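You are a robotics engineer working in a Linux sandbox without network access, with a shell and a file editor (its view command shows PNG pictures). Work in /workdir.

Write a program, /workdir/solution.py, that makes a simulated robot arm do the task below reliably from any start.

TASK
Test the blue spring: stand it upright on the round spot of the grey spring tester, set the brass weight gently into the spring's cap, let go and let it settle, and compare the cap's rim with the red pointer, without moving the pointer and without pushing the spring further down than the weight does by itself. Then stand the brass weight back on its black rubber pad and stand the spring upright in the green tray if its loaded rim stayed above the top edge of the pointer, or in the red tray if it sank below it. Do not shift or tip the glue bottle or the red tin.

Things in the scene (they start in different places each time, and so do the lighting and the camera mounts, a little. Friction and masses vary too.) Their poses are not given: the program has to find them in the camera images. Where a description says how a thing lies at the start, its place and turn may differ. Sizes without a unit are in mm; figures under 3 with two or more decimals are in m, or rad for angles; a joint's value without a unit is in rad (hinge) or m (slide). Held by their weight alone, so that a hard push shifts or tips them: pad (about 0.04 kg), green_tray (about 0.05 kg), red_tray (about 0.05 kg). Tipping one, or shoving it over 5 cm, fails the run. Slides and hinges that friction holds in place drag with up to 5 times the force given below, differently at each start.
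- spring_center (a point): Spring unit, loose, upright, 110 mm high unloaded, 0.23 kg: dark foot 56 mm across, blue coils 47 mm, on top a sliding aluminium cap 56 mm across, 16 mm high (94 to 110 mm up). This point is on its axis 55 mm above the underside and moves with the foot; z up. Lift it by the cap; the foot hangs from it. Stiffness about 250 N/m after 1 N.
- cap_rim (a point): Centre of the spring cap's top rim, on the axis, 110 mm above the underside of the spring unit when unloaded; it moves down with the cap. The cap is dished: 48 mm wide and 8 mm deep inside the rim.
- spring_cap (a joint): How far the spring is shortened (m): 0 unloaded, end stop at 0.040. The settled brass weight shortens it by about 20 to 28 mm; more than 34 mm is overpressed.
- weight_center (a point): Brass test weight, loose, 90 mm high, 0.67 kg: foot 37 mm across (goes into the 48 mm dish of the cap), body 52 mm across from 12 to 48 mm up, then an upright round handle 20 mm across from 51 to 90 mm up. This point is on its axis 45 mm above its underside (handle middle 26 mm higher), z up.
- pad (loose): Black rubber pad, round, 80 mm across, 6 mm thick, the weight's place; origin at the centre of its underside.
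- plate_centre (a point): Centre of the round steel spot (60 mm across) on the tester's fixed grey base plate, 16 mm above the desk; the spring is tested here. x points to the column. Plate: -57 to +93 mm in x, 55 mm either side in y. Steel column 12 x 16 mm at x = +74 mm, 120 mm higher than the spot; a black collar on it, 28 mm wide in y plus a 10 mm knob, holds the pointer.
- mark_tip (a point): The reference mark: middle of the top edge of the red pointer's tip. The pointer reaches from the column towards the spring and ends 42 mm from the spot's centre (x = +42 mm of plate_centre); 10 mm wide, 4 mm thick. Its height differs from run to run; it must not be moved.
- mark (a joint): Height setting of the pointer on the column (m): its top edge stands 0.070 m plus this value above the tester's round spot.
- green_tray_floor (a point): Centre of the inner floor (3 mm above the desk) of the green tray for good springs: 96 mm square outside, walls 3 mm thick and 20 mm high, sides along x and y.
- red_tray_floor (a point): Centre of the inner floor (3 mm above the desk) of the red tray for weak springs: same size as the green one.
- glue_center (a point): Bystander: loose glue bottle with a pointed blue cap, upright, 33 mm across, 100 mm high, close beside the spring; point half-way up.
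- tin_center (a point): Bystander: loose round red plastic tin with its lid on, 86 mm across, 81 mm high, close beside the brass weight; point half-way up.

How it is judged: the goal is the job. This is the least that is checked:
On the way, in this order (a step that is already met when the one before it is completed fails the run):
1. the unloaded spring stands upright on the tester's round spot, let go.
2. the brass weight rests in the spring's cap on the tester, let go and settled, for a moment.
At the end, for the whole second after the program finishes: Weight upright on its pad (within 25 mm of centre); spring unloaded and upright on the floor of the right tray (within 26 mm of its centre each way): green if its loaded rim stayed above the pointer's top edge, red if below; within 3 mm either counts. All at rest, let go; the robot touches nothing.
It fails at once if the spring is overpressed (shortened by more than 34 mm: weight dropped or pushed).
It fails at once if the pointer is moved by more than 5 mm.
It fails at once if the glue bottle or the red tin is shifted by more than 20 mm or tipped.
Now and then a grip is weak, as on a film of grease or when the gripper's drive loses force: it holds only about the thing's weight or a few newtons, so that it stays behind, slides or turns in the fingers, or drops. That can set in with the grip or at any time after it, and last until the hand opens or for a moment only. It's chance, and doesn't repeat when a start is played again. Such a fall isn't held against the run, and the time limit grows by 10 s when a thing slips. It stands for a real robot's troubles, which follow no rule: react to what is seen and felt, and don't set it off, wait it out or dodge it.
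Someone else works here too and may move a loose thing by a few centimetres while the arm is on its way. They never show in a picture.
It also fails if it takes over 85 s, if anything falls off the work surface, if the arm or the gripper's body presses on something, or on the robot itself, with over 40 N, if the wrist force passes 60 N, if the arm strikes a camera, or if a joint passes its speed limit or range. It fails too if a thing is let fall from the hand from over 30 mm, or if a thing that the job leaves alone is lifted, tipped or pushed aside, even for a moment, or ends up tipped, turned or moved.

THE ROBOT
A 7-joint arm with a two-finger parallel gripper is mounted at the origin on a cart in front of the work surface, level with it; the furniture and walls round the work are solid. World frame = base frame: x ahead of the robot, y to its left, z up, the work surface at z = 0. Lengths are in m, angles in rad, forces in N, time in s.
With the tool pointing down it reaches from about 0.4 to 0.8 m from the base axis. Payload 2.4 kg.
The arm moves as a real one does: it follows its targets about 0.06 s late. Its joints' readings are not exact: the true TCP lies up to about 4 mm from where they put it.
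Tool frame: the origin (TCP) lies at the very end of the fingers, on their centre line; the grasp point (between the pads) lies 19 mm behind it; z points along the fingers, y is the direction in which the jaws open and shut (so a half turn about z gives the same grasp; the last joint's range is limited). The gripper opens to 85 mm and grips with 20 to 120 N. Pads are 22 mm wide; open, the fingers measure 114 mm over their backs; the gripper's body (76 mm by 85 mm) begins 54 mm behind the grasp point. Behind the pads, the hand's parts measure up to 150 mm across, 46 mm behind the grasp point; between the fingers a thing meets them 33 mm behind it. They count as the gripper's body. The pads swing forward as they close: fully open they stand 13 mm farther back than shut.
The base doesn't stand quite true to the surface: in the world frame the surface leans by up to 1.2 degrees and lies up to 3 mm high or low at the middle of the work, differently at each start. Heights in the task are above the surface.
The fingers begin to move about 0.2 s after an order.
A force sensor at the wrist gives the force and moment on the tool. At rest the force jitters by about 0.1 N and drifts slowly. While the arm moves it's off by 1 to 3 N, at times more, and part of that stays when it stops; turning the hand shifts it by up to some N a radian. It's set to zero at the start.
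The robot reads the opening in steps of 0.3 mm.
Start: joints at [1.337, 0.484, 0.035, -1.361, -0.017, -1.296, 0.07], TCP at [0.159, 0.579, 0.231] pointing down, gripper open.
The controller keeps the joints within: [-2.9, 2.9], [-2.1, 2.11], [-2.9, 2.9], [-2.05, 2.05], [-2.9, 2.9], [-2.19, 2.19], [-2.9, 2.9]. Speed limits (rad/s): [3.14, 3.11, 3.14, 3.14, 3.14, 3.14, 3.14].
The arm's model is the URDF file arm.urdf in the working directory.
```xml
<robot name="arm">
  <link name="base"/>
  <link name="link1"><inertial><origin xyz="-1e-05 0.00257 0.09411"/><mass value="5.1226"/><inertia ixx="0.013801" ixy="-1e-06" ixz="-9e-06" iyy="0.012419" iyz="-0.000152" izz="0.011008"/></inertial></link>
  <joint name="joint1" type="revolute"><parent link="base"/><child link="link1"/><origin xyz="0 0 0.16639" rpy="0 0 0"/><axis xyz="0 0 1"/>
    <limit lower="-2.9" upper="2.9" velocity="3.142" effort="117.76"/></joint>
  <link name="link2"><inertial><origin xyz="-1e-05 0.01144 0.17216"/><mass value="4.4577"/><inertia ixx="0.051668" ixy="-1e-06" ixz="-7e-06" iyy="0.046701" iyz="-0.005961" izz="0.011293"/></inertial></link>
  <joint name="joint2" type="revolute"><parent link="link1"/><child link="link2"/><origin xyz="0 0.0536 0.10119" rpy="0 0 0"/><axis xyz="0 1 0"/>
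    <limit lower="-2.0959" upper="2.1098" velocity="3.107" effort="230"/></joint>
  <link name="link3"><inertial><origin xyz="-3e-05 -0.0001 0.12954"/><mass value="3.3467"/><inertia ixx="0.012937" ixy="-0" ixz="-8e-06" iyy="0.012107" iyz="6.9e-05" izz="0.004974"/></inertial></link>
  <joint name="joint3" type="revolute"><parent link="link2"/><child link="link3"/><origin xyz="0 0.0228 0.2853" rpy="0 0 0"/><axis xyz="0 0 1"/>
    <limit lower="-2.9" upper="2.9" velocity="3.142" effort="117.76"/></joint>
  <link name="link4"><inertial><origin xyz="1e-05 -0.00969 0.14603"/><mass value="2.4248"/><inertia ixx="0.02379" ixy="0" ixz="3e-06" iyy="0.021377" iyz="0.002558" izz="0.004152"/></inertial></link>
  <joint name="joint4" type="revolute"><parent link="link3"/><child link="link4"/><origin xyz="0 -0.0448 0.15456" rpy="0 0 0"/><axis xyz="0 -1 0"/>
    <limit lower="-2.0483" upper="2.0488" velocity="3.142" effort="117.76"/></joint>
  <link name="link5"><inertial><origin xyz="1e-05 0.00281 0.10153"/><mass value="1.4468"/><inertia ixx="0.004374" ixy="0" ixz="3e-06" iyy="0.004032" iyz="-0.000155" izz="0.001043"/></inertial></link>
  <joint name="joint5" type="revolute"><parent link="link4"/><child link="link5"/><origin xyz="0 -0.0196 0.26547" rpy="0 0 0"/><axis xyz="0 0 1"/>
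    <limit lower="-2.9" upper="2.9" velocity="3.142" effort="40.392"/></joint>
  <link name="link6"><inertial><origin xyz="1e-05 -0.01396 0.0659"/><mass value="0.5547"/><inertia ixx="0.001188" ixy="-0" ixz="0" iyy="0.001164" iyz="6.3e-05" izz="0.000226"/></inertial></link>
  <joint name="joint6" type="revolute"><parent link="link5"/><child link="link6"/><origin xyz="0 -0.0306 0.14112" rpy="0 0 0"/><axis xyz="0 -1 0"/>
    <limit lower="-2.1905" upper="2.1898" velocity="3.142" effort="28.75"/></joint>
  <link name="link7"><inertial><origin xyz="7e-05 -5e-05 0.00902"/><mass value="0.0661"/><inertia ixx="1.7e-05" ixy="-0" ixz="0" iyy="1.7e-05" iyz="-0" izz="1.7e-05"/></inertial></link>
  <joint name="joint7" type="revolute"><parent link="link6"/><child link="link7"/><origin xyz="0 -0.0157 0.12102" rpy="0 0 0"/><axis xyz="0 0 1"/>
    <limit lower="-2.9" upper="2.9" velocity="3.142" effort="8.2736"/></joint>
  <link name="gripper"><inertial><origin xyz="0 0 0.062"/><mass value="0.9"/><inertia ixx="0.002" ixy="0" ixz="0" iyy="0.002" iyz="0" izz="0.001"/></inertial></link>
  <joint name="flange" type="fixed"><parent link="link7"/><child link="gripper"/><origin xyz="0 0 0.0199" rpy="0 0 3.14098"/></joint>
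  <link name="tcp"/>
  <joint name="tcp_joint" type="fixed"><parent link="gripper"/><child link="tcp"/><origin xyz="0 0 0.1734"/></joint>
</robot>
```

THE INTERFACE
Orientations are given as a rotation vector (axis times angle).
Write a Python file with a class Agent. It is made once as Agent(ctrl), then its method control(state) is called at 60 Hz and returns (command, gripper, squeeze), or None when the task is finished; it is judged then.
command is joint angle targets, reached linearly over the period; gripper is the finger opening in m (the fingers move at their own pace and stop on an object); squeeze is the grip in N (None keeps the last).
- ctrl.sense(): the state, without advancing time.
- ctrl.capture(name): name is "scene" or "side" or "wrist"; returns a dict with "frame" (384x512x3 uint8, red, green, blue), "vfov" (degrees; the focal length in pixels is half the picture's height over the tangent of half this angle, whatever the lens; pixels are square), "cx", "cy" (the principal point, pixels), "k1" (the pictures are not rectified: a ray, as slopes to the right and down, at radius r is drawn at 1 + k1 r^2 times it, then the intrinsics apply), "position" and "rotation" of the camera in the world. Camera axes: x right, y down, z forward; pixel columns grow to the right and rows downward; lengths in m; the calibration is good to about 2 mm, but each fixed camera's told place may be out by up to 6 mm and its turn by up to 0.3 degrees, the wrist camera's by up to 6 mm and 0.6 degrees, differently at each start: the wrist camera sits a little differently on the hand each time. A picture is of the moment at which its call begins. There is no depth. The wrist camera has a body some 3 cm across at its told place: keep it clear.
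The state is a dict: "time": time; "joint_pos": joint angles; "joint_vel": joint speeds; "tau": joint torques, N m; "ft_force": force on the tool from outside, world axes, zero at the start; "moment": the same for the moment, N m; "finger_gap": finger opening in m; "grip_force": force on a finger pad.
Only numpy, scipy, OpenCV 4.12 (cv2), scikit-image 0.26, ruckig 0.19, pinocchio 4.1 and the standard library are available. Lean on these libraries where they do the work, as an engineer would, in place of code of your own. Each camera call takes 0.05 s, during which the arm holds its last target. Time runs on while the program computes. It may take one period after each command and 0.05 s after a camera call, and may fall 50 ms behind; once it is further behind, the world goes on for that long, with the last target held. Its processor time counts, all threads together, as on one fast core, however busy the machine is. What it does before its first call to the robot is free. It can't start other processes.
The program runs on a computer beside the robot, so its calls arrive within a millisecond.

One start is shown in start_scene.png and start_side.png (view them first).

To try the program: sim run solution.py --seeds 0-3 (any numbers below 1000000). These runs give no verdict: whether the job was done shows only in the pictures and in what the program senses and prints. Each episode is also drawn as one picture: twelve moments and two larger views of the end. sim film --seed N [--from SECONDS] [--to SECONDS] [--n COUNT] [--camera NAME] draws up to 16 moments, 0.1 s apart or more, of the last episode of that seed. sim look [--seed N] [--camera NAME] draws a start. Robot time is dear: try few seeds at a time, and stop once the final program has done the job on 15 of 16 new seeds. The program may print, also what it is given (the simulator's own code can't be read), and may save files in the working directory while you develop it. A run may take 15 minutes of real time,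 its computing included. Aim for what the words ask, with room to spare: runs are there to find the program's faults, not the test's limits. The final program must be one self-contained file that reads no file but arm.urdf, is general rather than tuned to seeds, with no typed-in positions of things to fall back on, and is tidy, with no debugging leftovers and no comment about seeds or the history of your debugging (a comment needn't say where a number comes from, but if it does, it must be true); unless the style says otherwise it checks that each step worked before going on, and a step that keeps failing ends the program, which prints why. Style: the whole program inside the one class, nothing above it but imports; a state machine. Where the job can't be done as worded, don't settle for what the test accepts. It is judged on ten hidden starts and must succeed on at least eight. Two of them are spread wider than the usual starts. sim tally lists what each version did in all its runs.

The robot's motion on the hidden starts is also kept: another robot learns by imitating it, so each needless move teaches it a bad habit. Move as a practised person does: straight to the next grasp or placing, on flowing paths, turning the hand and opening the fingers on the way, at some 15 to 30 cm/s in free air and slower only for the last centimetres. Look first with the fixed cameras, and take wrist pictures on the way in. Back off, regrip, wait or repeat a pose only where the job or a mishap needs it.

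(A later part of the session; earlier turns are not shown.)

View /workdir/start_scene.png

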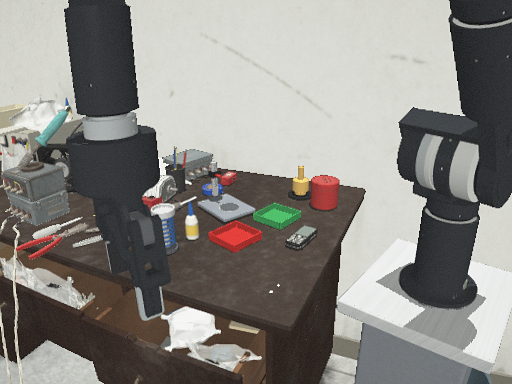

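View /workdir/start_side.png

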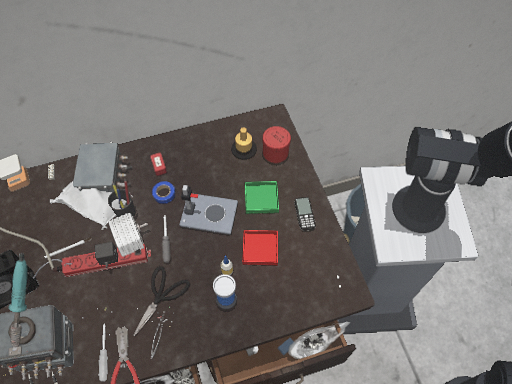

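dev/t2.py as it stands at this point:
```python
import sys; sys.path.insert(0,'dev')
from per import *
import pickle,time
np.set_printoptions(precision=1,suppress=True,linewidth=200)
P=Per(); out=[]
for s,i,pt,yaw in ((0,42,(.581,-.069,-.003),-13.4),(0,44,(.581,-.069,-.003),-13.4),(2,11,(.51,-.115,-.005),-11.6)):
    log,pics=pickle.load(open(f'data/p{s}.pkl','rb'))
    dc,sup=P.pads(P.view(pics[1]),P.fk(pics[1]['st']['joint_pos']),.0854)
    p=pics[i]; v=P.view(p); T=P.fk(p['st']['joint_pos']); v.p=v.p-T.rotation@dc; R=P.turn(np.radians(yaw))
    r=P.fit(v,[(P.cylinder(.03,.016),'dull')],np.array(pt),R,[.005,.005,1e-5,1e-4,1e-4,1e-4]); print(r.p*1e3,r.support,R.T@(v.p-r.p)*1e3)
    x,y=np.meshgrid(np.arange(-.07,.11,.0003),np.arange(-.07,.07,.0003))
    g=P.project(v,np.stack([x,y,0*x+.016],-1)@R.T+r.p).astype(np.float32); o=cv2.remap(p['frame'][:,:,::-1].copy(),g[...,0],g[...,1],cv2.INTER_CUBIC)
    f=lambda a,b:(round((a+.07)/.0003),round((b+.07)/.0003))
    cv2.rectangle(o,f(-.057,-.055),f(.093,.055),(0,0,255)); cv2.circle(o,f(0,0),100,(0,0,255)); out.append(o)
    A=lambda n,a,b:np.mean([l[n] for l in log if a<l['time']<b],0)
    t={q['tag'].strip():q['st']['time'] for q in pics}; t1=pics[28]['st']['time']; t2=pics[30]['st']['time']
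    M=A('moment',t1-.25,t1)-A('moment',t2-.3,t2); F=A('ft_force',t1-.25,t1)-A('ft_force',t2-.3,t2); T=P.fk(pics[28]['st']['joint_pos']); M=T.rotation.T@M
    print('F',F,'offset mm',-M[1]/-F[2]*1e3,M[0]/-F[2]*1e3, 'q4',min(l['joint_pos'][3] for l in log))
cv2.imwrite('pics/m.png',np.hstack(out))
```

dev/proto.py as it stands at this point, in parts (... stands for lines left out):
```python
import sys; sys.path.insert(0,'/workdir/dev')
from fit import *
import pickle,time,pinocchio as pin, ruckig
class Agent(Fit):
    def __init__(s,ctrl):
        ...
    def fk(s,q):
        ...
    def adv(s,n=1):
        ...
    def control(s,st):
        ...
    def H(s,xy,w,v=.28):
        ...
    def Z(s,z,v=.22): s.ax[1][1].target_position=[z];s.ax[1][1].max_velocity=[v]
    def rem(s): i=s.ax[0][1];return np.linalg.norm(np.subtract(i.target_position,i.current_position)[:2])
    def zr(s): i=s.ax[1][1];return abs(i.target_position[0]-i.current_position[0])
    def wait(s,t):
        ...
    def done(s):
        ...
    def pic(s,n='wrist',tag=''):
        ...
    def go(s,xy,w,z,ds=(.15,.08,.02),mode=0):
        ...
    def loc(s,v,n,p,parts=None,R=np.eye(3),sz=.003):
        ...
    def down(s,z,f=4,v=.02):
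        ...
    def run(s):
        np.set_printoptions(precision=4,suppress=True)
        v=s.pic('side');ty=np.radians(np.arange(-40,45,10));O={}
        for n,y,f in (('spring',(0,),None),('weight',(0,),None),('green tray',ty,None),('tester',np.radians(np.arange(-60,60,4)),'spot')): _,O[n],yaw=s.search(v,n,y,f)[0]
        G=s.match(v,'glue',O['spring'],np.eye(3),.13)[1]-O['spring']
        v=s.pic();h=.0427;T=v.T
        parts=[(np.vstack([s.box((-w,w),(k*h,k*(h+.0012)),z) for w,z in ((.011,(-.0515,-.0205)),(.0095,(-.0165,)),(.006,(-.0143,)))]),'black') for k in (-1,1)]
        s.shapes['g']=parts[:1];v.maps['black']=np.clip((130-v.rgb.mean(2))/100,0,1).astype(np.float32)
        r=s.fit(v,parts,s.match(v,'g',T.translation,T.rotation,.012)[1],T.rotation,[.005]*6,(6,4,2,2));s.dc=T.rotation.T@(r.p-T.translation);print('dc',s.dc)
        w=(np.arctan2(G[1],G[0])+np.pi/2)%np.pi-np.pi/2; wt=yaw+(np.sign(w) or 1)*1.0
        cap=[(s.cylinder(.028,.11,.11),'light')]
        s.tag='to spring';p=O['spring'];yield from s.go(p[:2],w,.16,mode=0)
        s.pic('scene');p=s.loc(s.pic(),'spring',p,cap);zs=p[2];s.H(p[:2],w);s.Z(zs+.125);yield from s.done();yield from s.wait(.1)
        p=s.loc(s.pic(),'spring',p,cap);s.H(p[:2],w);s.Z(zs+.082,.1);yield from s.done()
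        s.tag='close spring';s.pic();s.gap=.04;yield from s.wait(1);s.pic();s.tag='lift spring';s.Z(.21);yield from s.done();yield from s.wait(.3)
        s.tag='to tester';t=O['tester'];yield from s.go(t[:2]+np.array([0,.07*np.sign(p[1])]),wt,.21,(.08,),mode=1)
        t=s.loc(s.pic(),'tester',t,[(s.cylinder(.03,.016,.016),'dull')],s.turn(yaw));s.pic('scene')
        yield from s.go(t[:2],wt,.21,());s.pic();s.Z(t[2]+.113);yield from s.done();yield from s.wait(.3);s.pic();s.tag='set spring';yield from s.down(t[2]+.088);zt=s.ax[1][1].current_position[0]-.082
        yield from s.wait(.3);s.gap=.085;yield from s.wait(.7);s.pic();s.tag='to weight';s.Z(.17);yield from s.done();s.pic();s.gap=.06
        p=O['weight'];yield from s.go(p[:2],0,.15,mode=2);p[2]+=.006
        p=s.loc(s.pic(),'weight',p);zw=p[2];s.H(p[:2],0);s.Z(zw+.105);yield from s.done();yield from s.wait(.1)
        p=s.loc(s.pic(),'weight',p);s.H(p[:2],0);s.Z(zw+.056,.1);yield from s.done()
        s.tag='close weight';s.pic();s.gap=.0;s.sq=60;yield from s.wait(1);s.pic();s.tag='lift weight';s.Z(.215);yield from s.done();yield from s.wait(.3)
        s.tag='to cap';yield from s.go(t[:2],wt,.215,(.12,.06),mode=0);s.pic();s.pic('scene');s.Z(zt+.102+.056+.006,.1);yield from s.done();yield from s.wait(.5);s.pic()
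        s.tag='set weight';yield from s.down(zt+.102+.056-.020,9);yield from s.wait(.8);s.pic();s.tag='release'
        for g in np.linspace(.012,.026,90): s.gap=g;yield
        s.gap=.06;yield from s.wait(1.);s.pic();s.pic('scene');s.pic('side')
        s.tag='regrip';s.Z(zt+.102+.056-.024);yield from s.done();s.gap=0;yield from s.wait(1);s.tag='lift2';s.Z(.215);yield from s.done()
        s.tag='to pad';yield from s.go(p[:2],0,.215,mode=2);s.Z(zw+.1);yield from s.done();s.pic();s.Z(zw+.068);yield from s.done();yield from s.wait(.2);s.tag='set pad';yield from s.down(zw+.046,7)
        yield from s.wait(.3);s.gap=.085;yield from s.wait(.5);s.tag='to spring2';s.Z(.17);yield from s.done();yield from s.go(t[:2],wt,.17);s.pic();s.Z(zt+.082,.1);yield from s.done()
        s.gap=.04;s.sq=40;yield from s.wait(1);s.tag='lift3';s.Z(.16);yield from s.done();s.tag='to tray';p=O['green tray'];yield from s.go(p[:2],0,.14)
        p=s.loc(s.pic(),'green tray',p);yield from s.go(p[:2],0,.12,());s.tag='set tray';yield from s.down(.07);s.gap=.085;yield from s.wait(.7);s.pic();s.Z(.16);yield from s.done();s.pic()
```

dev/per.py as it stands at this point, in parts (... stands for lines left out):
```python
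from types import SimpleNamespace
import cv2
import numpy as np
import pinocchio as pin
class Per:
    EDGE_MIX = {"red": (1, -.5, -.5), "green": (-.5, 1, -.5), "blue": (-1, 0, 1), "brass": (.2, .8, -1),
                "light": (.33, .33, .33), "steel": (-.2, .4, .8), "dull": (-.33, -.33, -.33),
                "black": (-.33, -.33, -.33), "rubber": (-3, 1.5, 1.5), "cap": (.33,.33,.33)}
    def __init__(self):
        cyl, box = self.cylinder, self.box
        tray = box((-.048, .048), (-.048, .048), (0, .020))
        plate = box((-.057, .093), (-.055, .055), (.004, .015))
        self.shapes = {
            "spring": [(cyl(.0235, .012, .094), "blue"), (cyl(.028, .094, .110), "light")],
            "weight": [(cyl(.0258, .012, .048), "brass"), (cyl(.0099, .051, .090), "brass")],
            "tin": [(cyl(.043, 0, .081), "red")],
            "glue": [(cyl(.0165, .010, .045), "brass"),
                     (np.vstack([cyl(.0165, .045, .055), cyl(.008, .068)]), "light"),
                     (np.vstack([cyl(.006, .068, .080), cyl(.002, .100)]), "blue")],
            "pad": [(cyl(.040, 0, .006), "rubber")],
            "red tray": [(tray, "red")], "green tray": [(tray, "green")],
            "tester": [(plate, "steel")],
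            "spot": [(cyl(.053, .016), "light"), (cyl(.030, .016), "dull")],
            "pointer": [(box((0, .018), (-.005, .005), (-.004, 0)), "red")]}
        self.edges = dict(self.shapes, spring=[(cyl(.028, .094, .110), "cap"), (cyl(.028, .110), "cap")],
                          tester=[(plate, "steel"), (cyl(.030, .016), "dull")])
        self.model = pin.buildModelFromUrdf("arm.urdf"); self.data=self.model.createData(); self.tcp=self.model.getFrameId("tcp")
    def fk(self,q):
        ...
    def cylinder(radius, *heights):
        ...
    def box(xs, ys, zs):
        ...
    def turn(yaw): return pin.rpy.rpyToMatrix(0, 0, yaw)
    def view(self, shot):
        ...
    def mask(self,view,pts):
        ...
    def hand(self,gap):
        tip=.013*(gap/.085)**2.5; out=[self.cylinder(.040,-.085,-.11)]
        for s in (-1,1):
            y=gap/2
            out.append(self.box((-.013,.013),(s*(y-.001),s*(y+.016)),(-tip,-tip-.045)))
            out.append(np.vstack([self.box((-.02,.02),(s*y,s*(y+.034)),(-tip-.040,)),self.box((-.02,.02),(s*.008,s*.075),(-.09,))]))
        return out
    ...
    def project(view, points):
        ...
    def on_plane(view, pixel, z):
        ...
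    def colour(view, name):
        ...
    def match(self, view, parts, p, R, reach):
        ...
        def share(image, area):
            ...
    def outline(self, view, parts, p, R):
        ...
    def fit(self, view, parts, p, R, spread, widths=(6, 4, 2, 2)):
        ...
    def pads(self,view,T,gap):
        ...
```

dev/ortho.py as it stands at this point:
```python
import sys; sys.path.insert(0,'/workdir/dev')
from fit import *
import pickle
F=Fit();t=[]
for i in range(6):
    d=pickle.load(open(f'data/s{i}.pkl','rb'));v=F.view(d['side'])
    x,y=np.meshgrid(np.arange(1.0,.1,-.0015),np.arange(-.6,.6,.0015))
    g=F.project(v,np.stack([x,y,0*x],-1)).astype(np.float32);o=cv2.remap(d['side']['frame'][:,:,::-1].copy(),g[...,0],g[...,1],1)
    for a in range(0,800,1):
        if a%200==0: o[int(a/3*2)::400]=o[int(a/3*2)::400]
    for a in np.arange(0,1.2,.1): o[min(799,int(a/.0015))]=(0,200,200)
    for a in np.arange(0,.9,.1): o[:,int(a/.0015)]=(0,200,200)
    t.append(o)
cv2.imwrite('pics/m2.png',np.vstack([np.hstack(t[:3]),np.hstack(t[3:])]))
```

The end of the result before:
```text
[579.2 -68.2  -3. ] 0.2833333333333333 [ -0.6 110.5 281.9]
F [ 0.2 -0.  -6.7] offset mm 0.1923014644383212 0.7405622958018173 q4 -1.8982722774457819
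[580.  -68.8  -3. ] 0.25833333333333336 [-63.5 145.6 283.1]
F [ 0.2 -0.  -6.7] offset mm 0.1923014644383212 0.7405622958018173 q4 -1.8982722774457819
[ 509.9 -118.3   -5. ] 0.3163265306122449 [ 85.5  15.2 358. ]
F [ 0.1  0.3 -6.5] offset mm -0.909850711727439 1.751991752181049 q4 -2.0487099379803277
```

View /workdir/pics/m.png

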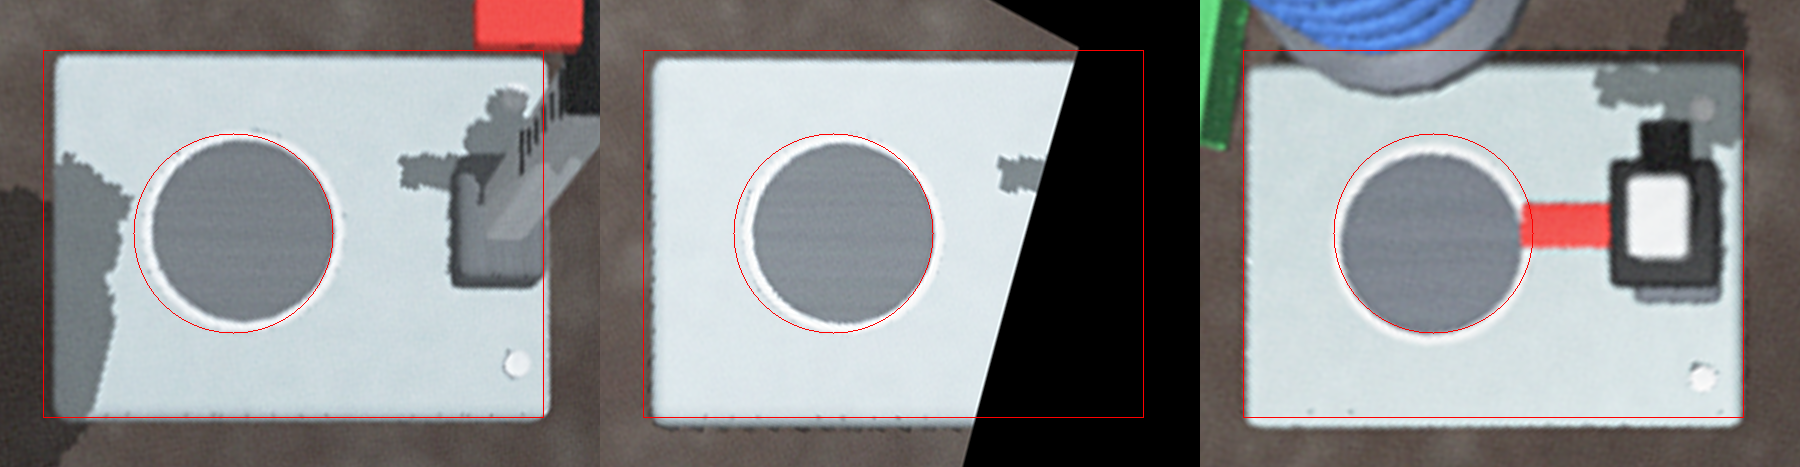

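```bash
cd /workdir; sed -i 's/plate = box((-.057, .093), (-.055, .055), (.004, .015))/plate = box((-.0565, .0925), (-.0545, .0545), (.010, .015))/; s/tester=\[(plate, "steel"), (cyl(.030, .016), "dull")\]/tester=[(plate, "steel"), (cyl(.0272, .016), "dull")]/; s/self.box((-.02,.02),(s\*y,s\*(y+.034)),(-tip-.040,)),self.box((-.02,.02),(s\*.008,s\*.075),(-.09,))/self.box((-.016,.016),(s*(y+.002),s*(y+.032)),(-tip-.042,)),self.box((-.018,.018),(s*.014,s*.075),(-.09,))/; s/self.cylinder(.040,-.085,-.11)/self.cylinder(.036,-.102,-.12)/' dev/per.py
cat > dev/t3.py <<'E'
import sys; sys.path.insert(0,'dev')
from per import *
import pickle,time
np.set_printoptions(precision=1,suppress=True,linewidth=200)
P=Per(); tiles=[]
for s,pt,yaw,sp in ((0,(.581,-.069,-.003),-13.4,(.577,-.07,.013)),(1,(.558,-.090,-.004),13.2,(.52,-.103,.012)),(2,(.51,-.115,-.005),-11.6,(.512,-.1186,.011))):
    log,pics=pickle.load(open(f'data/p{s}.pkl','rb')); pt=np.array(pt); sp=np.array(sp); R=P.turn(np.radians(yaw))
    dc,sup=P.pads(P.view(pics[1]),P.fk(pics[1]['st']['joint_pos']),.0854)
    def V(i):
        p=pics[i]; v=P.view(p); T=P.fk(p['st']['joint_pos']); v.p=v.p-T.rotation@dc
        for h in P.hand(p['st']['finger_gap']): P.mask(v,h@T.rotation.T+T.translation)
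        return v
    fx=[.005,.005,.005,1e-4,1e-4,1e-4]; tip=pt+R@[.042,0,.1]; rows=[]
    for i in (10,11,13,14,15,16,17,18,24,25,26,28,29,30,33,34,38,39,40):
        v=V(i)
        if i<15: r=P.fit(v,P.edges['tester'],pt,R,fx[:5]+[.05]); print(i,'tester',r.p*1e3,round(r.support,2))
        sc,p=P.match(v,P.shapes['pointer'],tip,R,.02)
        P.mask(v,P.box((.016,.04),(-.02,.02),(-.006,.004))@R.T+p)
        r=P.fit(v,P.shapes['pointer'],p,R,[.005,.005,1e-3,1e-4,1e-4,1e-4],(3,2,2))
        if sc<.4 or r.support<.7: print(i,'no',sc,r.support); continue
        ray=(r.p-v.p)/np.linalg.norm(r.p-v.p); Q=np.eye(3)-np.outer(ray,ray)
        c=None
        if i in (15,16,17,18,24,25,33,34,38,39,40):
            c=P.fit(V(i),P.edges['spring'],sp,np.eye(3),fx)
            if c.count<110: c=None
        rows.append((i,Q,v.p,c,ray,sc,r.support))
        A=sum(x[1] for x in rows)+np.diag([.1,.1,.001]); tip=np.linalg.solve(A,sum(x[1]@x[2] for x in rows)+np.diag([.1,.1,.001])@(pt+R@[.042,0,.1]))
    print('tip',tip*1e3,'rel tester',R.T@(tip-pt)*1e3)
    for i,Q,o,c,ray,sc,su in rows: print('  ',i,'%.2f %.2f'%(sc,su),np.round(ray[:2]/ray[2],2)*100,Q@(o-tip)*1e3,c.p*1e3 if c else '')
    for sel in (lambda i:i<27,lambda i:i>27):
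        rr=[x for x in rows if sel(x[0])]; print(' abs',np.linalg.solve(sum(x[1] for x in rr),sum(x[1]@x[2] for x in rr))*1e3,end=' ')
        rr=[x for x in rr if x[3]]; D=np.linalg.solve(sum(x[1] for x in rr),sum(x[1]@(x[2]-x[3].p) for x in rr)); print('D',D*1e3,'tip below unloaded rim',110-D[2]*1e3)
    c16=P.fit(V(16),P.edges['spring'],sp,np.eye(3),fx).p
    v=V(30); sc,p=P.match(v,P.shapes['weight'],sp+[0,0,.079],np.eye(3),.02); w=P.fit(v,P.edges['weight'],p,np.eye(3),fx); print(' weight',w.p*1e3,w.support,'c size',(c16[2]+.102-w.p[2])*1e3)
    for pts,_ in P.shapes['weight']: P.mask(v,pts*[1.03,1.03,1]+w.p)
    r=P.fit(v,[(P.cylinder(.028,.094,.11),'light')],c16-[0,0,.023],np.eye(3),[3e-5,3e-5,.01,1e-4,1e-4,1e-4]); print(' c slope',(c16-r.p)*1e3,r.support,r.count)
    L=[l for l in log if l['tag']=='set weight']; z=np.array([l['tcp'][2] for l in L]); F=np.array([l['ft_force'][2] for l in L])
    F0=np.mean([l['ft_force'][2] for l in log if l['tag']=='release'][-20:]); Fh=np.mean([l['ft_force'][2] for l in log if l['tag']=='to cap'][-15:])
    best=None
    for zc in np.arange(z.max()-.012,z.max(),.0002):
        m=z<zc; A=np.c_[m,m*(zc-z)]; x=np.linalg.lstsq(A,F-Fh,rcond=None)[0]; e=((A@x-F+Fh)**2).sum()
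        if best is None or e<best[0]: best=(e,zc,x)
    print(' force: zc %.1f step %.2f k %.0f W %.2f c %.1f'%(best[1]*1e3,*best[2],F0-Fh,(F0-Fh-best[2][0])/best[2][1]*1e3),'zstop',z[-1]*1e3)
    # scene
    v=P.view(pics[12]); t=P.fit(v,P.edges['tester'],P.match(v,P.shapes['tester'],pt,R,.02)[1],R,[.005,.005,1e-5,1e-4,1e-4,1e-4],(3,2,2)); sh=t.p-pt
    v=P.view(pics[5]); v.p-=sh; sc,p=P.match(v,P.shapes['pointer'],tip,R,.008);r=P.fit(v,P.shapes['pointer'],tip,R,[1e-4,1e-4,.005,1e-4,1e-4,1e-4],(2,2,1.5))
    v=P.view(pics[31]); v.p-=sh; w2=P.fit(v,P.shapes['weight'][:1],w.p,np.eye(3),[1e-4,1e-4,.005,1e-4,1e-4,1e-4],(2,2,1.5))
    print(' scene tip',r.p[2]*1e3,r.support,'rim',w2.p[2]*1e3+8,w2.support,'rim-tip scene %.1f wrist %.1f'%((w2.p[2]+.008-r.p[2])*1e3,(w.p[2]+.008-tip[2])*1e3))
E
python dev/t3.py
```

```text
10 tester [581.6 -69.   -1.9] 0.92
11 tester [581.2 -69.2  -0.3] 0.68
13 tester [581.2 -68.8  -1. ] 0.71
14 tester [581.8 -69.   -0.8] 0.6
14 no 0.780646046662671 0.6078431372549019
15 no 0.815817454851242 0.6206896551724138
18 no 0.8299460024370688 0.6170212765957447
24 no 0.7870143759146266 0.6111111111111112
29 no 0.7564249778028262 0.6346153846153846
30 no 0.8022465247308084 0.6666666666666666
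34 no 0.7555954580483473 0.6216216216216216
38 no 0.751051306855377 0.6190476190476191
tip [623.5 -80.1 111.6] rel tester [ 43.9  -1.  114.6]
   10 0.84 1.00 [14. 89.] [ 0.2  0.4 -0.4] 
   11 0.79 0.97 [15. 56.] [ 0.1 -0.2  0.1] 
   13 0.78 1.00 [14. 24.] [-0.4 -0.   0.1] 
   16 0.75 0.97 [16. 29.] [-0.1 -0.2  0.1] [576.8 -70.2  12.9]
   17 0.78 1.00 [12. -3.] [ 0.2 -0.2 -0. ] [577.2 -69.   14.2]
   25 0.86 1.00 [ 10. -16.] [-0.   0.4  0.1] [577.1 -68.5  15.2]
   26 0.76 0.97 [13. 23.] [ 0. -0. -0.] 
   28 0.77 1.00 [16. 28.] [-0.1 -0.1  0. ] 
   33 0.85 1.00 [11. -2.] [-0.1  0.2  0. ] [576.9 -68.8  14.1]
   39 0.79 1.00 [13. 10.] [ 0.2 -0.1 -0. ] [577.2 -69.3  13.7]
   40 0.76 0.92 [16. 29.] [-0.  -0.3  0.1] [577.  -70.1  13.1]
 abs [623.5 -80.1 111.5] D [ 46.2 -11.1  95.6] tip below unloaded rim 14.39057721853257
 abs [623.7 -80.  112.7] D [ 46.2 -11.1  95.8] tip below unloaded rim 14.192795116949256
 weight [577.5 -69.4  91.2] 0.7564102564102564 c size 23.696375283042997
 c slope [ 0.  -0.  23.9] 0.9649122807017544 55
 force: zc 171.7 step 1.41 k 221 W 6.65 c 23.7 zstop 147.62562712824342
 scene tip 111.56612046045731 1.0 rim 97.64610520267225 0.7619047619047619 rim-tip scene -13.9 wrist -12.4
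10 tester [558.6 -90.4  -3.2] 0.99
11 tester [557.9 -89.9  -4.6] 0.94
13 tester [558.2 -90.2  -5.2] 0.86
14 tester [558.4 -89.9  -4.8] 0.74
14 no 0.7717030544965588 0.6666666666666666
15 no 0.7428269703634669 0.6153846153846154
38 no 0.7556753532370841 0.59375
tip [601.4 -80.   91.8] rel tester [44.6 -0.2 95.8]
   10 0.80 1.00 [ 22. -13.] [-0.2 -0.3 -0. ] 
   11 0.83 1.00 [ 3. -3.] [-0.4 -0.1  0. ] 
   13 0.78 1.00 [-11.  20.] [-0.2  0.  -0. ] 
   16 0.73 0.97 [-13.  24.] [-0.   0.2 -0. ] [ 519.9 -102.7   11.9]
   17 0.74 1.00 [21. 86.] [ 0.1 -0.3  0.2] 
   18 0.73 1.00 [ 29. 108.] [ 0.5 -0.  -0.1] [ 519.6 -103.7   12.6]
   24 0.67 0.96 [11. 56.] [ 0.1  0.1 -0. ] 
   25 0.74 1.00 [ 3. 41.] [ 0.  -0.1  0. ] 
   26 0.81 0.97 [-11.  20.] [-0.2  0.1 -0. ] 
   28 0.74 0.97 [-13.  23.] [-0.1  0.2 -0.1] 
   29 0.73 0.97 [-15.  26.] [ 0.1  0.3 -0.1] 
   30 0.72 0.97 [-15.  26.] [ 0.1  0.2 -0. ] 
   33 0.79 1.00 [15. 67.] [ 0.3 -0.3  0.2] 
   34 0.71 0.83 [21. 84.] [ 0.2 -0.1  0. ] [ 519.6 -103.8   12.1]
   39 0.71 1.00 [-5. 34.] [ 0.  -0.1  0. ] [ 519.7 -102.8   12.5]
   40 0.72 0.97 [-14.  24.] [-0.   0.2 -0.1] [ 519.9 -102.7   12. ]
 abs [601.4 -80.1  91.7] D [81.8 22.4 77.9] tip below unloaded rim 32.13364239449584
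 abs [601.5 -79.8  92.2] D [81.7 22.5 78.3] tip below unloaded rim 31.688291361575224
 weight [ 519.6 -101.4   89.8] 0.6774193548387096 c size 24.119199884525724
 c slope [ 0.  -0.  23.4] 0.711864406779661 42
 force: zc 169.0 step 1.16 k 216 W 6.53 c 24.9 zstop 148.88755262293853
 scene tip 92.13145848345805 1.0 rim 96.51774512174444 0.9069767441860465 rim-tip scene 4.4 wrist 6.0
10 tester [ 508.9 -113.9   -5.1] 0.92
11 tester [ 510.2 -114.9   -4.5] 0.92
13 tester [ 510.  -114.9   -4.5] 0.73
14 tester [ 509.7 -114.5   -4.6] 0.56
14 no 0.7418968174990823 0.6086956521739131
15 no 0.7008385475279546 0.5961538461538461
16 no 0.7230880645966522 0.696969696969697
18 no 0.0 0
29 no 0.7162930109317678 0.6
30 no 0.6988137263708758 0.6
34 no 0.0 0.5
39 no 0.69892015993398 0.6388888888888888
40 no 0.6899807622178287 0.6470588235294118
tip [ 550.7 -124.8  103.3] rel tester [ 41.9  -1.4 108.3]
   10 0.55 1.00 [ 48. -35.] [ 0.6  0.2 -0.2] 
   11 0.80 1.00 [18.  2.] [ 0.9  0.2 -0.2] 
   13 0.79 0.97 [14. 24.] [ 0.7  0.4 -0.2] 
   17 0.45 1.00 [  9. 121.] [-2.   0.3 -0.2] [ 510.5 -118.3   12.7]
   24 0.80 1.00 [ 8. 65.] [-0.1 -0.7  0.4] [ 512.8 -120.5   12.1]
   25 0.74 0.90 [10. 46.] [ 0.3 -1.1  0.5] [ 512.7 -120.6   10.7]
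   26 0.73 0.97 [14. 23.] [ 0.7  0.1 -0.1] 
   28 0.80 0.74 [17. 27.] [ 0.5  0.8 -0.3] 
   33 0.88 0.97 [ 4. 88.] [-1.6  0.1 -0. ] [ 511.3 -119.    12.6]
   38 0.86 1.00 [11. 62.] [-0.1 -0.5  0.3] [ 511.9 -122.4    8.9]
 abs [ 550.9 -124.9  103.4] D [38.  -6.4 90.2] tip below unloaded rim 19.84682913302224
 abs [ 550.4 -124.4  103.8] D [38.1 -5.5 90.7] tip below unloaded rim 19.253824401588346
 weight [ 511.7 -118.4   88. ] 0.7435897435897436 c size 25.14587966905453
 c slope [ 0.  -0.  23.6] 0.7213114754098361 44
 force: zc 168.0 step 1.25 k 217 W 6.49 c 24.2 zstop 145.1891067933867
 scene tip 101.32869395728365 0.9166666666666666 rim 95.93748094180238 0.8604651162790697 rim-tip scene -5.4 wrist -7.3
```

```bash
cd /workdir; python - <<'E'
s=open('dev/t3.py').read()
s=s.replace("P.mask(v,P.box((.016,.04),(-.02,.02),(-.006,.004))@R.T+p)","P.mask(v,P.box((.014,.04),(-.012,.012),(-.006,.002))@R.T+p)")
s=s.replace("if c.count<110: c=None","""if c.count<150: c=None
            else:
                m=c.p+[0,0,.107]; c.p=v.p+(m-v.p)*(pt[2]+.016+.107-v.p[2])/(m[2]-v.p[2])-[0,0,.107]""")
s=s.replace("110-D[2]*1e3)","110-D[2]*1e3,[np.round((x[1]@(x[2]-x[3].p-D))[:2]*1e3,1) for x in rr])")
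open('dev/t3.py','w').write(s)
E
python dev/t3.py | grep -v '^   '
```

```text
10 tester [581.6 -69.   -1.9] 0.92
11 tester [581.2 -69.2  -0.3] 0.68
13 tester [581.2 -68.8  -1. ] 0.71
14 tester [581.8 -69.   -0.8] 0.6
14 no 0.780646046662671 0.6170212765957447
15 no 0.7829298213175804 0.6071428571428571
18 no 0.8398631660440969 0.627906976744186
24 no 0.7950462439693098 0.625
34 no 0.7598619096948802 0.625
38 no 0.751051306855377 0.625
tip [623.5 -80.2 111.9] rel tester [ 43.9  -1.  114.9]
 abs [623.5 -80.1 111.6] D [ 46.5 -11.2  95.6] tip below unloaded rim 14.422220115034762 [array([-0.4,  0.1]), array([ 0.2, -0.1]), array([0.2, 0. ])]
 abs [623.8 -80.  113.6] D [ 46.4 -11.1  95.9] tip below unloaded rim 14.073026853920027 [array([ 0.2, -0. ]), array([ 0.1, -0. ]), array([-0.2,  0. ])]
 weight [577.5 -69.4  91.2] 0.7564102564102564 c size 23.696375283042997
 c slope [ 0.  -0.  23.9] 0.9649122807017544 55
 force: zc 171.7 step 1.41 k 221 W 6.65 c 23.7 zstop 147.62562712824342
 scene tip 111.60121918457307 1.0 rim 97.64610520267225 0.7619047619047619 rim-tip scene -14.0 wrist -12.7
10 tester [558.6 -90.4  -3.2] 0.99
11 tester [557.9 -89.9  -4.6] 0.94
13 tester [558.2 -90.2  -5.2] 0.86
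14 tester [558.4 -89.9  -4.8] 0.74
14 no 0.7717030544965588 0.6829268292682927
15 no 0.7428269703634669 0.6170212765957447
38 no 0.7636307814724184 0.6071428571428571
tip [601.4 -80.   91.8] rel tester [44.6 -0.2 95.8]
 abs [601.4 -80.1  91.7] D [82.  22.3 77.5] tip below unloaded rim 32.48959509583483 [array([-0.2,  0.1]), array([ 0.2, -0.1])]
 abs [601.5 -79.8  92.2] D [81.8 22.6 78.4] tip below unloaded rim 31.605625975792023 [array([-0.,  0.]), array([ 0.2, -0. ]), array([-0.1,  0. ])]
 weight [ 519.6 -101.4   89.8] 0.6774193548387096 c size 24.119199884525724
 c slope [ 0.  -0.  23.4] 0.711864406779661 42
 force: zc 169.0 step 1.16 k 216 W 6.53 c 24.9 zstop 148.88755262293853
 scene tip 92.15056387254465 1.0 rim 96.51774512174444 0.9069767441860465 rim-tip scene 4.4 wrist 6.0
10 tester [ 508.9 -113.9   -5.1] 0.92
11 tester [ 510.2 -114.9   -4.5] 0.92
13 tester [ 510.  -114.9   -4.5] 0.73
14 tester [ 509.7 -114.5   -4.6] 0.56
14 no 0.7454149637106333 0.5909090909090909
15 no 0.7008385475279546 0.6041666666666666
18 no 0.0 0
28 no 0.7856350878639127 0.6129032258064516
29 no 0.7513390544445997 0.6111111111111112
30 no 0.7599693614041634 0.6
34 no 0.0 0.5
39 no 0.69892015993398 0.6363636363636364
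tip [ 550.8 -124.7  103.2] rel tester [ 41.9  -1.3 108.2]
 abs [ 551.  -124.7  103.2] D [38.1 -6.2 89.5] tip below unloaded rim 20.454556173272124 [array([0.3, 0.1]), array([-0.2, -0.1]), array([-0.1,  0. ])]
 abs [ 550.4 -124.5  103.7] D [38.3 -6.1 90.1] tip below unloaded rim 19.948325820759607 [array([-0.2, -0. ]), array([0.2, 0. ])]
 weight [ 511.7 -118.4   88. ] 0.7435897435897436 c size 25.14587966905453
 c slope [ 0.  -0.  23.6] 0.7213114754098361 44
 force: zc 168.0 step 1.25 k 217 W 6.49 c 24.2 zstop 145.1891067933867
 scene tip 101.36234009461823 0.9166666666666666 rim 95.93748094180238 0.8604651162790697 rim-tip scene -5.4 wrist -7.2
```

```bash
cd /workdir; python - <<'E'
s=open('dev/t3.py').read()
s=s.replace("P=Per(); tiles=[]","""P=Per(); tiles=[]
def tile(fr,v,items,ctr,h):
    k=240/h; c=np.round(P.project(v,ctr)).astype(int)-h; im=cv2.warpAffine(fr[:,:,::-1].copy(),np.float32([[k,0,(.5-c[0])*k-.5],[0,k,(.5-c[1])*k-.5]]),(480,480),flags=cv2.INTER_NEAREST)
    for parts,p,R in items:
        for pts,_ in parts: cv2.polylines(im,[cv2.convexHull(np.round(((P.project(v,pts@R.T+p)-c+.5)*k-.5)*16).astype(np.int32))],True,(0,255,0),1,cv2.LINE_AA,4)
    tiles.append(im)
""")
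s=s.replace("        if sc<.4 or","""        if i in (15,25,33) and s!=1:
            cc=P.fit(V(i),P.edges['spring'],sp,np.eye(3),fx)
            tile(pics[i]['frame'],v,[(P.shapes['pointer'],r.p,R)],r.p+R@[.008,0,0],20); tile(pics[i]['frame'],v,[(P.edges['spring'],cc.p,R)],cc.p+[0,0,.105],60 if i==15 else 45)
        if sc<.4 or""")
s+="""    tile(pics[5]['frame'],V5,[(P.shapes['pointer'],r.p,R),(P.edges['tester'],pt,R)],pt+R@[.03,0,.05],32);tile(pics[31]['frame'],v,[(P.shapes['pointer'],r.p,R),(P.shapes['weight'][:1],w2.p,R),([(P.cylinder(.028,-.008,.008),0)],w2.p,R)],w2.p+R@[.02,0,.015],24)
while len(tiles)%4: tiles.append(tiles[0]*0)
cv2.imwrite('pics/m.png',np.vstack([np.hstack(tiles[i:i+4]) for i in range(0,len(tiles),4)]))
"""
s=s.replace("v=P.view(pics[5]);","V5=v=P.view(pics[5]);")
open('dev/t3.py','w').write(s)
E
python dev/t3.py >/dev/null
```

View /workdir/pics/m.png

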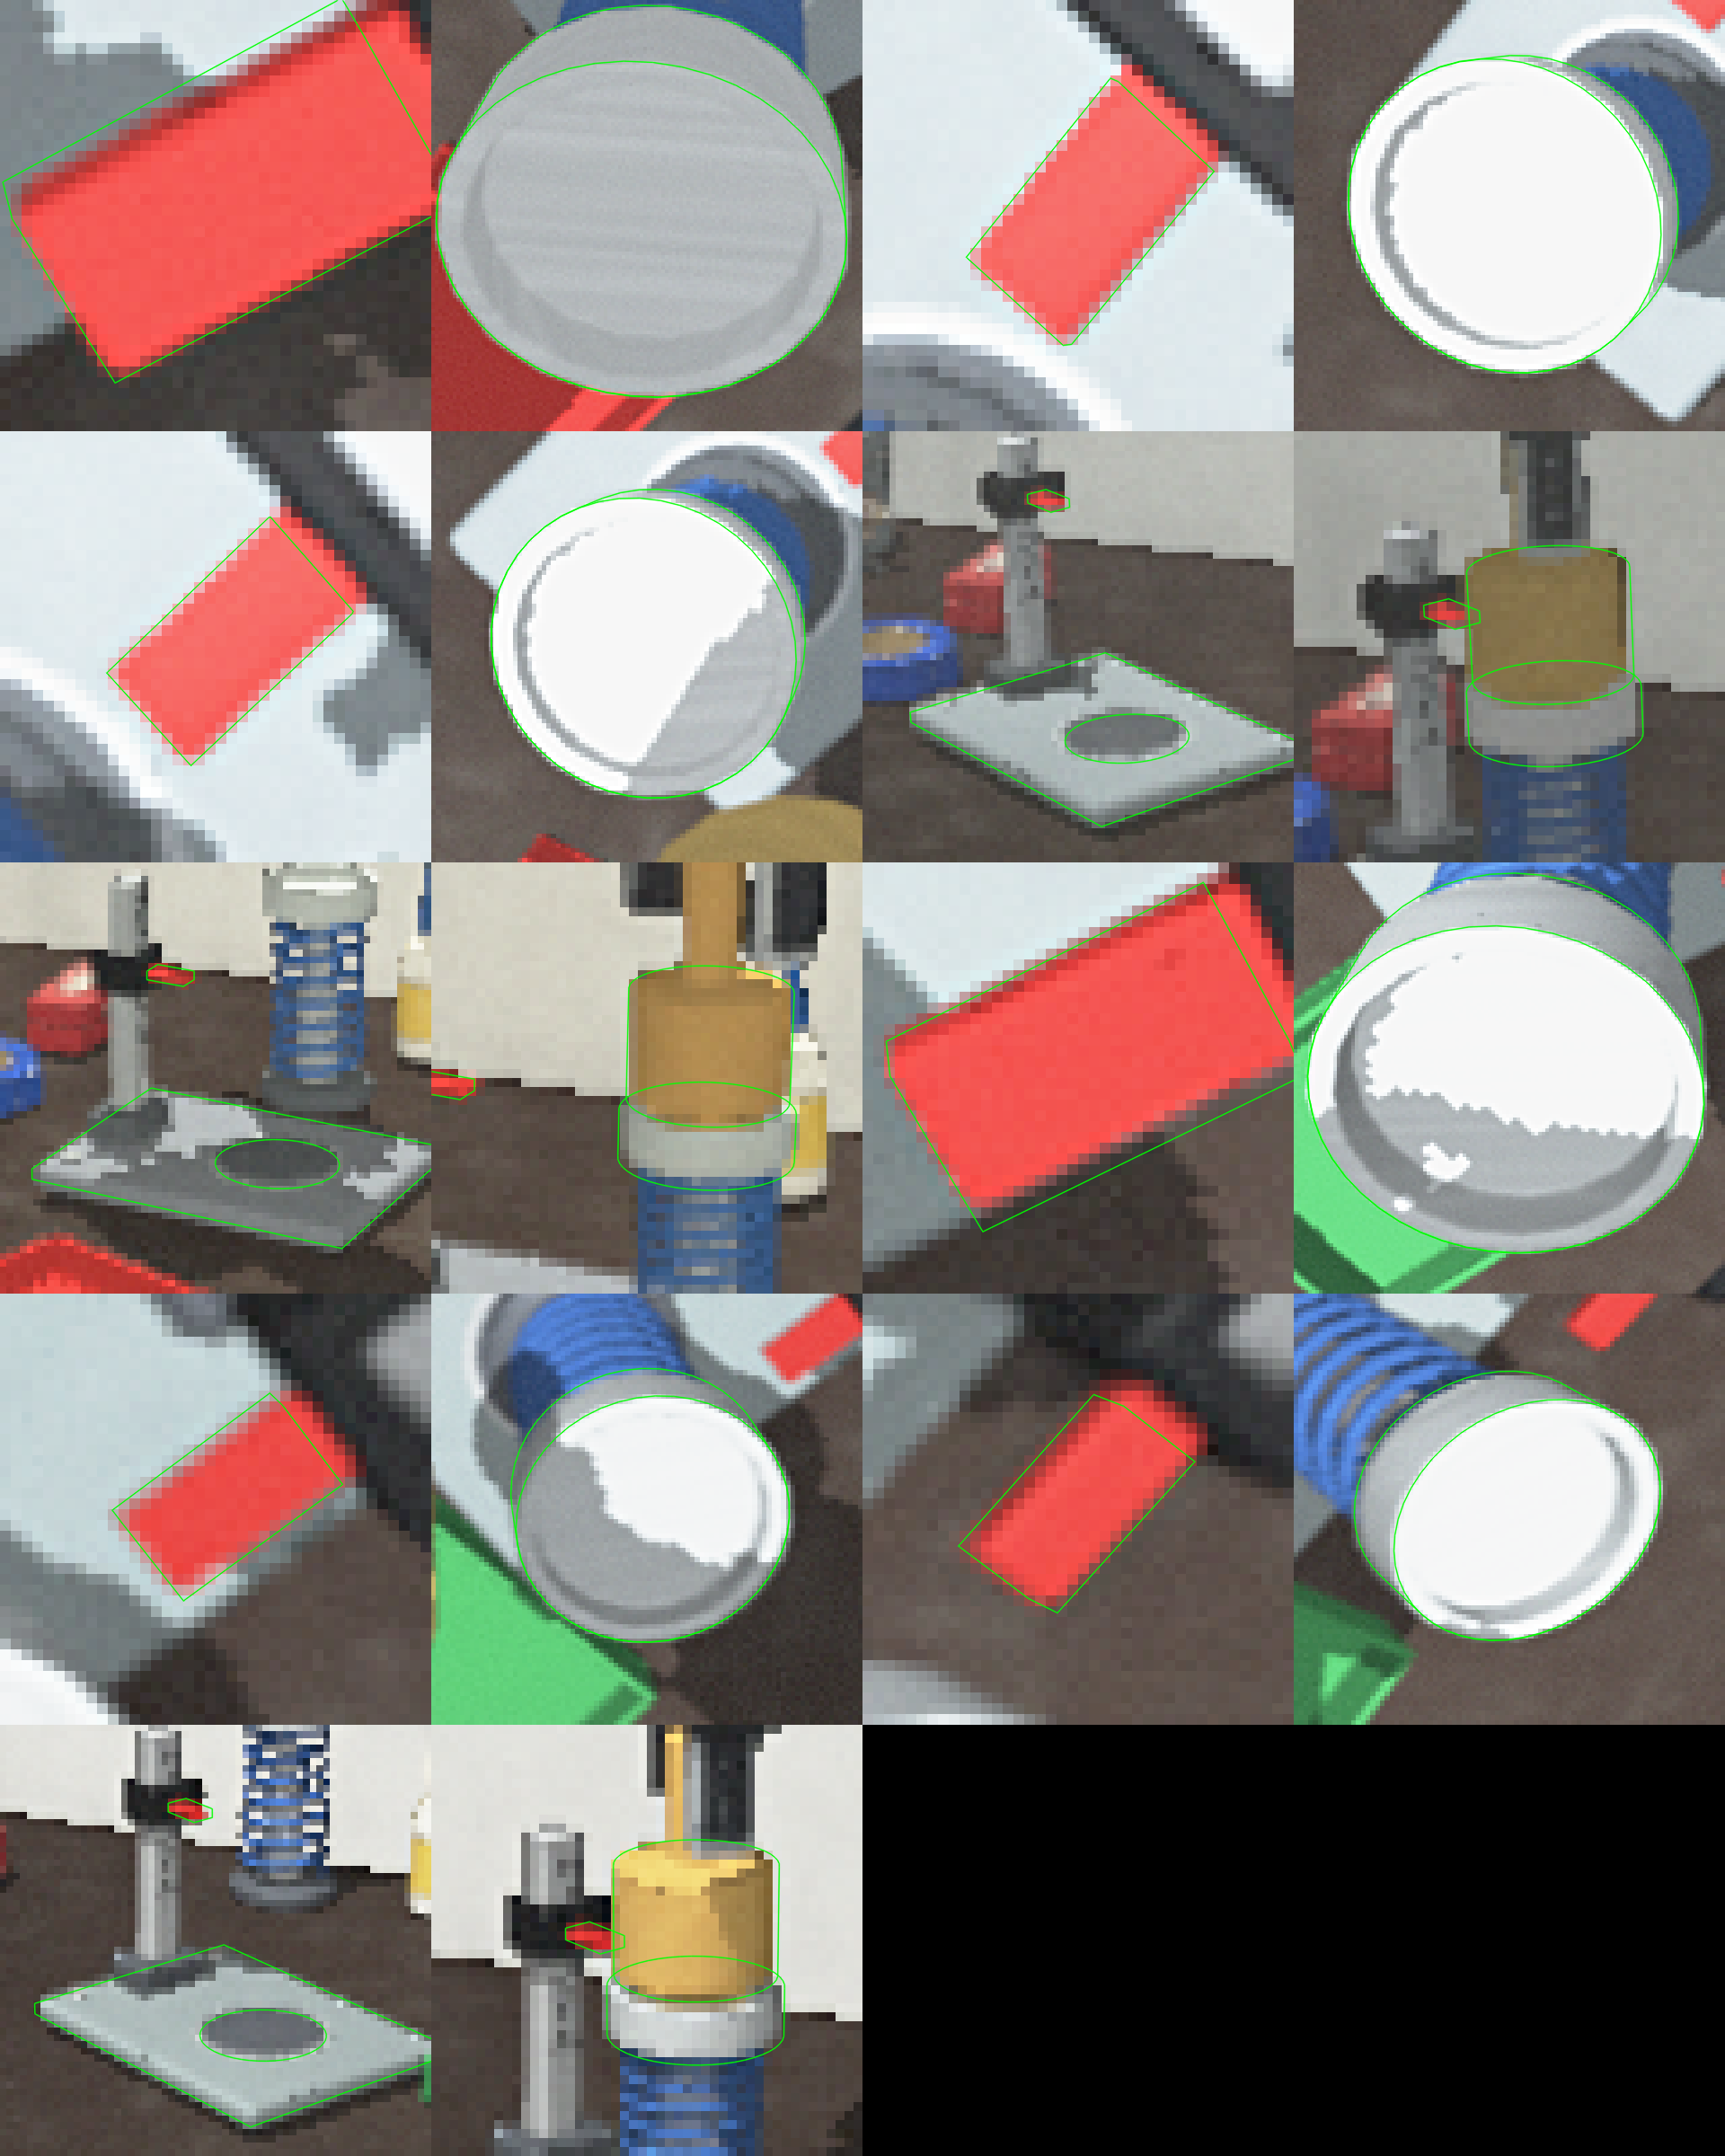

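```bash
cd /workdir; cat > dev/t4.py <<'E'
import sys; sys.path.insert(0,'dev')
from per import *
import pickle
P=Per(); rows=[]
for s,tip,yaw in ((0,(.6235,-.0802,.1116),-13.4),(1,(.6014,-.08,.0918),13.2),(2,(.5508,-.1247,.1032),-11.6)):
    log,pics=pickle.load(open(f'data/p{s}.pkl','rb')); tip=np.array(tip); R=P.turn(np.radians(yaw))
    dc,sup=P.pads(P.view(pics[1]),P.fk(pics[1]['st']['joint_pos']),.0854)
    for i in (10,11,13,14,15,16,17,18,24,25,26,28,29,30,33,34,38,39,40):
        p=pics[i]; v=P.view(p); v.p=v.p-P.fk(p['st']['joint_pos']).rotation@dc
        x,y=np.meshgrid(np.arange(.005,.013,.0002),np.arange(-.014,.014,.0001))
        g=P.project(v,np.stack([x,y,0*x],-1)@R.T+tip).astype(np.float32)
        if g.min()<5 or g[...,0].max()>505 or g[...,1].max()>290: continue
        pr=(cv2.remap(v.rgb,g[...,0],g[...,1],1)@np.array([1,-.5,-.5])).mean(1); d=R.T@(v.p-tip)
        bg=np.median(np.r_[pr[:20],pr[-20:]])
        if pr.max()<120 or abs(bg)>30: continue
        w=lambda f:((pr-bg)>f*(pr.max()-bg)).sum()*.1
        rows.append((abs(d[1]/d[2]),w(.5),w(.3),w(.85)))
rows=np.array(sorted(rows)); print(rows.round(2)[::3]); print([np.polyfit(rows[:,0],rows[:,k],1) for k in (1,2,3)])
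E
python dev/t4.py
```

```text
[[ 0.    9.6   9.9   8.8 ]
 [ 0.05  9.6  10.1   8.3 ]
 [ 0.18 10.4  10.9   9.6 ]
 [ 0.25  9.4  10.1   5.4 ]
 [ 0.26 10.3  10.8   9.  ]
 [ 0.26 10.2  10.8   9.1 ]
 [ 0.29 10.2  10.7   9.1 ]
 [ 0.31 10.   10.5   8.9 ]
 [ 0.31 10.2  10.7   9.2 ]
 [ 0.35 10.   10.5   9.  ]
 [ 0.36 10.2  10.7   4.4 ]
 [ 0.39 10.2  10.9   8.9 ]
 [ 0.42 10.   10.4   9.3 ]
 [ 0.46 10.3  11.1   8.7 ]
 [ 0.52 10.6  11.1   9.7 ]
 [ 0.58 10.7  11.5   9.4 ]
 [ 0.64 11.6  12.4  10.  ]
 [ 0.87 12.2  13.2  10.2 ]]
[array([2.48402267, 9.38610466]), array([3.26010453, 9.68645881]), array([1.858637  , 8.26902649])]
```

```bash
cd /workdir; sed -i 's/box((0, .018), (-.005, .005), (-.004, 0))/box((0, .018), (-.0047, .0047), (-.0028, 0))/' dev/per.py; python dev/t3.py | grep -v '^   ' | grep -v tester | cut -c1-150
cat > dev/touch.py <<'E'
import sys; sys.path.insert(0,'/workdir/dev')
import proto
from proto import *
class Agent(proto.Agent):
    def run(s):
        c=s.c.capture('side')['position'][0]
        pt,yaw,zt={488:((.581,-.069,-.001),-13.4,.1116),526:((.558,-.090,-.0046),13.2,.0918),506:((.51,-.115,-.0046),-11.6,.1032)}[round(c*1000)]
        R=s.turn(np.radians(yaw));w=np.radians(yaw);s.gap=0
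        for n,x,z in (('pointer',.039,zt),('spot',.012,pt[2]+.016),('spot-',-.012,pt[2]+.016)):
            xy=(pt+R@[x,0,0])[:2]; s.tag='go'; s.H(xy,w); s.Z(.16 if n=='pointer' else s.ax[1][1].current_position[0])
            yield from s.done(); s.Z(z+.007,.1); yield from s.done(); yield from s.wait(.4); s.tag=n
            yield from s.down(z-.008,1.2,.005); yield from s.wait(.2)
            print(n,s.log[-1]['tcp']*1e3,s.st['ft_force'].round(1)); s.Z(z+.006); yield from s.done()
E
sim run dev/touch.py --seeds 0-2
```

```text
 abs [623.7 -79.8 111.9] D [ 46.6 -11.1  95.2] tip below unloaded rim 14.837679906297438 [array([ 0.2, -0. ]), array([-0.5,  0.1]), array([-0. , -0.1]
 abs [623.6 -79.9 112.4] D [ 46.4 -11.   95.1] tip below unloaded rim 14.851393256293562 [array([-0. , -0.1]), array([0.1, 0.1]), array([ 0.3, -0.1]),
 weight [577.5 -69.4  91.2] 0.7564102564102564 c size 23.696375283042997
 c slope [ 0.  -0.  23.9] 0.9649122807017544 55
 force: zc 171.7 step 1.41 k 221 W 6.65 c 23.7 zstop 147.62562712824342
 scene tip 111.18597321569683 1.0 rim 97.64610520267225 0.7619047619047619 rim-tip scene -13.5 wrist -12.8
 abs [601.4 -80.   91.6] D [82.  22.6 77.9] tip below unloaded rim 32.09876090270849 [array([0.2, 0.2]), array([-0.4, -0.1]), array([ 0.2, -0.1])]
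 abs [601.4 -79.7  92.1] D [81.7 22.8 78.5] tip below unloaded rim 31.510811416942644 [array([ 0. , -0.1]), array([0.2, 0.1]), array([-0.2, -0.1])]
 weight [ 519.6 -101.4   89.8] 0.6774193548387096 c size 24.119199884525724
 c slope [ 0.  -0.  23.4] 0.711864406779661 42
 force: zc 169.0 step 1.16 k 216 W 6.53 c 24.9 zstop 148.88755262293853
 scene tip 91.52442163564152 1.0 rim 96.51774512174444 0.9069767441860465 rim-tip scene 5.0 wrist 6.1
18 no 0.0 0
34 no 0.0 0.5
 abs [ 550.8 -124.6  102.5] D [38.  -6.7 88.4] tip below unloaded rim 21.565473322884927 [array([ 0.1, -0. ]), array([0.2, 0.2]), array([-0.3, -0. ]),
 abs [ 550.7 -124.4  102.9] D [38.2 -6.5 88.9] tip below unloaded rim 21.124323915508654 [array([-0.2, -0. ]), array([ 0.1, -0.1]), array([0.1, 0.1])]
 weight [ 511.7 -118.4   88. ] 0.7435897435897436 c size 25.14587966905453
 c slope [ 0.  -0.  23.6] 0.7213114754098361 44
 force: zc 168.0 step 1.25 k 217 W 6.49 c 24.2 zstop 145.1891067933867
 scene tip 100.87371971860249 0.9166666666666666 rim 95.93748094180238 0.8604651162790697 rim-tip scene -4.9 wrist -6.5
seed 0: ran (14.12 s)
  peaks (forces smoothed over 0.04 s; joint_speed as a share of its limit): {'wrist_N': 7.76, 'joint_speed': 0.24}
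  printed:
    pointer stop 0.11105833333333334 0.1036
    pointer [618.96593965 -78.04240079 111.33240129] [-0.2 -0.3  2.7]
    spot stop 0.015541666666666676 0.006999999999999999
    spot [592.69652133 -71.76465373  15.74502233] [-1.8  0.   6.3]
    spot- stop 0.015624999999999997 0.006999999999999999
    spot- [569.38096573 -66.20211348  15.89548609] [-1.6  0.3  6.7]
    data/p_858574330.pkl
seed 1: ran (13.8 s)
  peaks (forces smoothed over 0.04 s; joint_speed as a share of its limit): {'wrist_N': 7.6, 'joint_speed': 0.25}
  printed:
    pointer stop 0.09117500000000003 0.08380000000000001
    pointer [596.14702811 -81.13766014  91.69017378] [-2.9  0.9  7.3]
    spot stop 0.012525000000000001 0.0034000000000000002
    spot [569.69817199 -87.26697874  12.75870309] [-2.2  0.8  6.6]
    spot- stop 0.01294166666666665 0.0034000000000000002
    spot- [546.39646745 -92.76072009  13.22260868] [-2.   0.7  6.6]
    data/p_282050494.pkl
seed 2: ran (14.7 s)
  peaks (forces smoothed over 0.04 s; joint_speed as a share of its limit): {'wrist_N': 8.33, 'joint_speed': 0.26}; upsets: ['green_tray was moved 19 mm at 6.2 s']
  printed:
    pointer stop 0.1004916666666667 0.0952
    pointer [ 548.27473106 -122.86462151  100.86900109] [-1.2  0.4  5.2]
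    spot stop 0.011775000000000015 0.0034000000000000002
    spot [ 521.77391395 -117.41414827   12.01221325] [-2.1  0.8  7.3]
    spot- stop 0.011858333333333332 0.0034000000000000002
    spot- [ 498.29813917 -112.56254924   12.07662987] [-1.8  0.7  7.4]
    data/p_903823788.pkl
seed 0 drawn, picture: /workdir/pics/film_19_0.png
seed 1 drawn, picture: /workdir/pics/film_19_1.png
seed 2 drawn, picture: /workdir/pics/film_19_2.png
3 run
```

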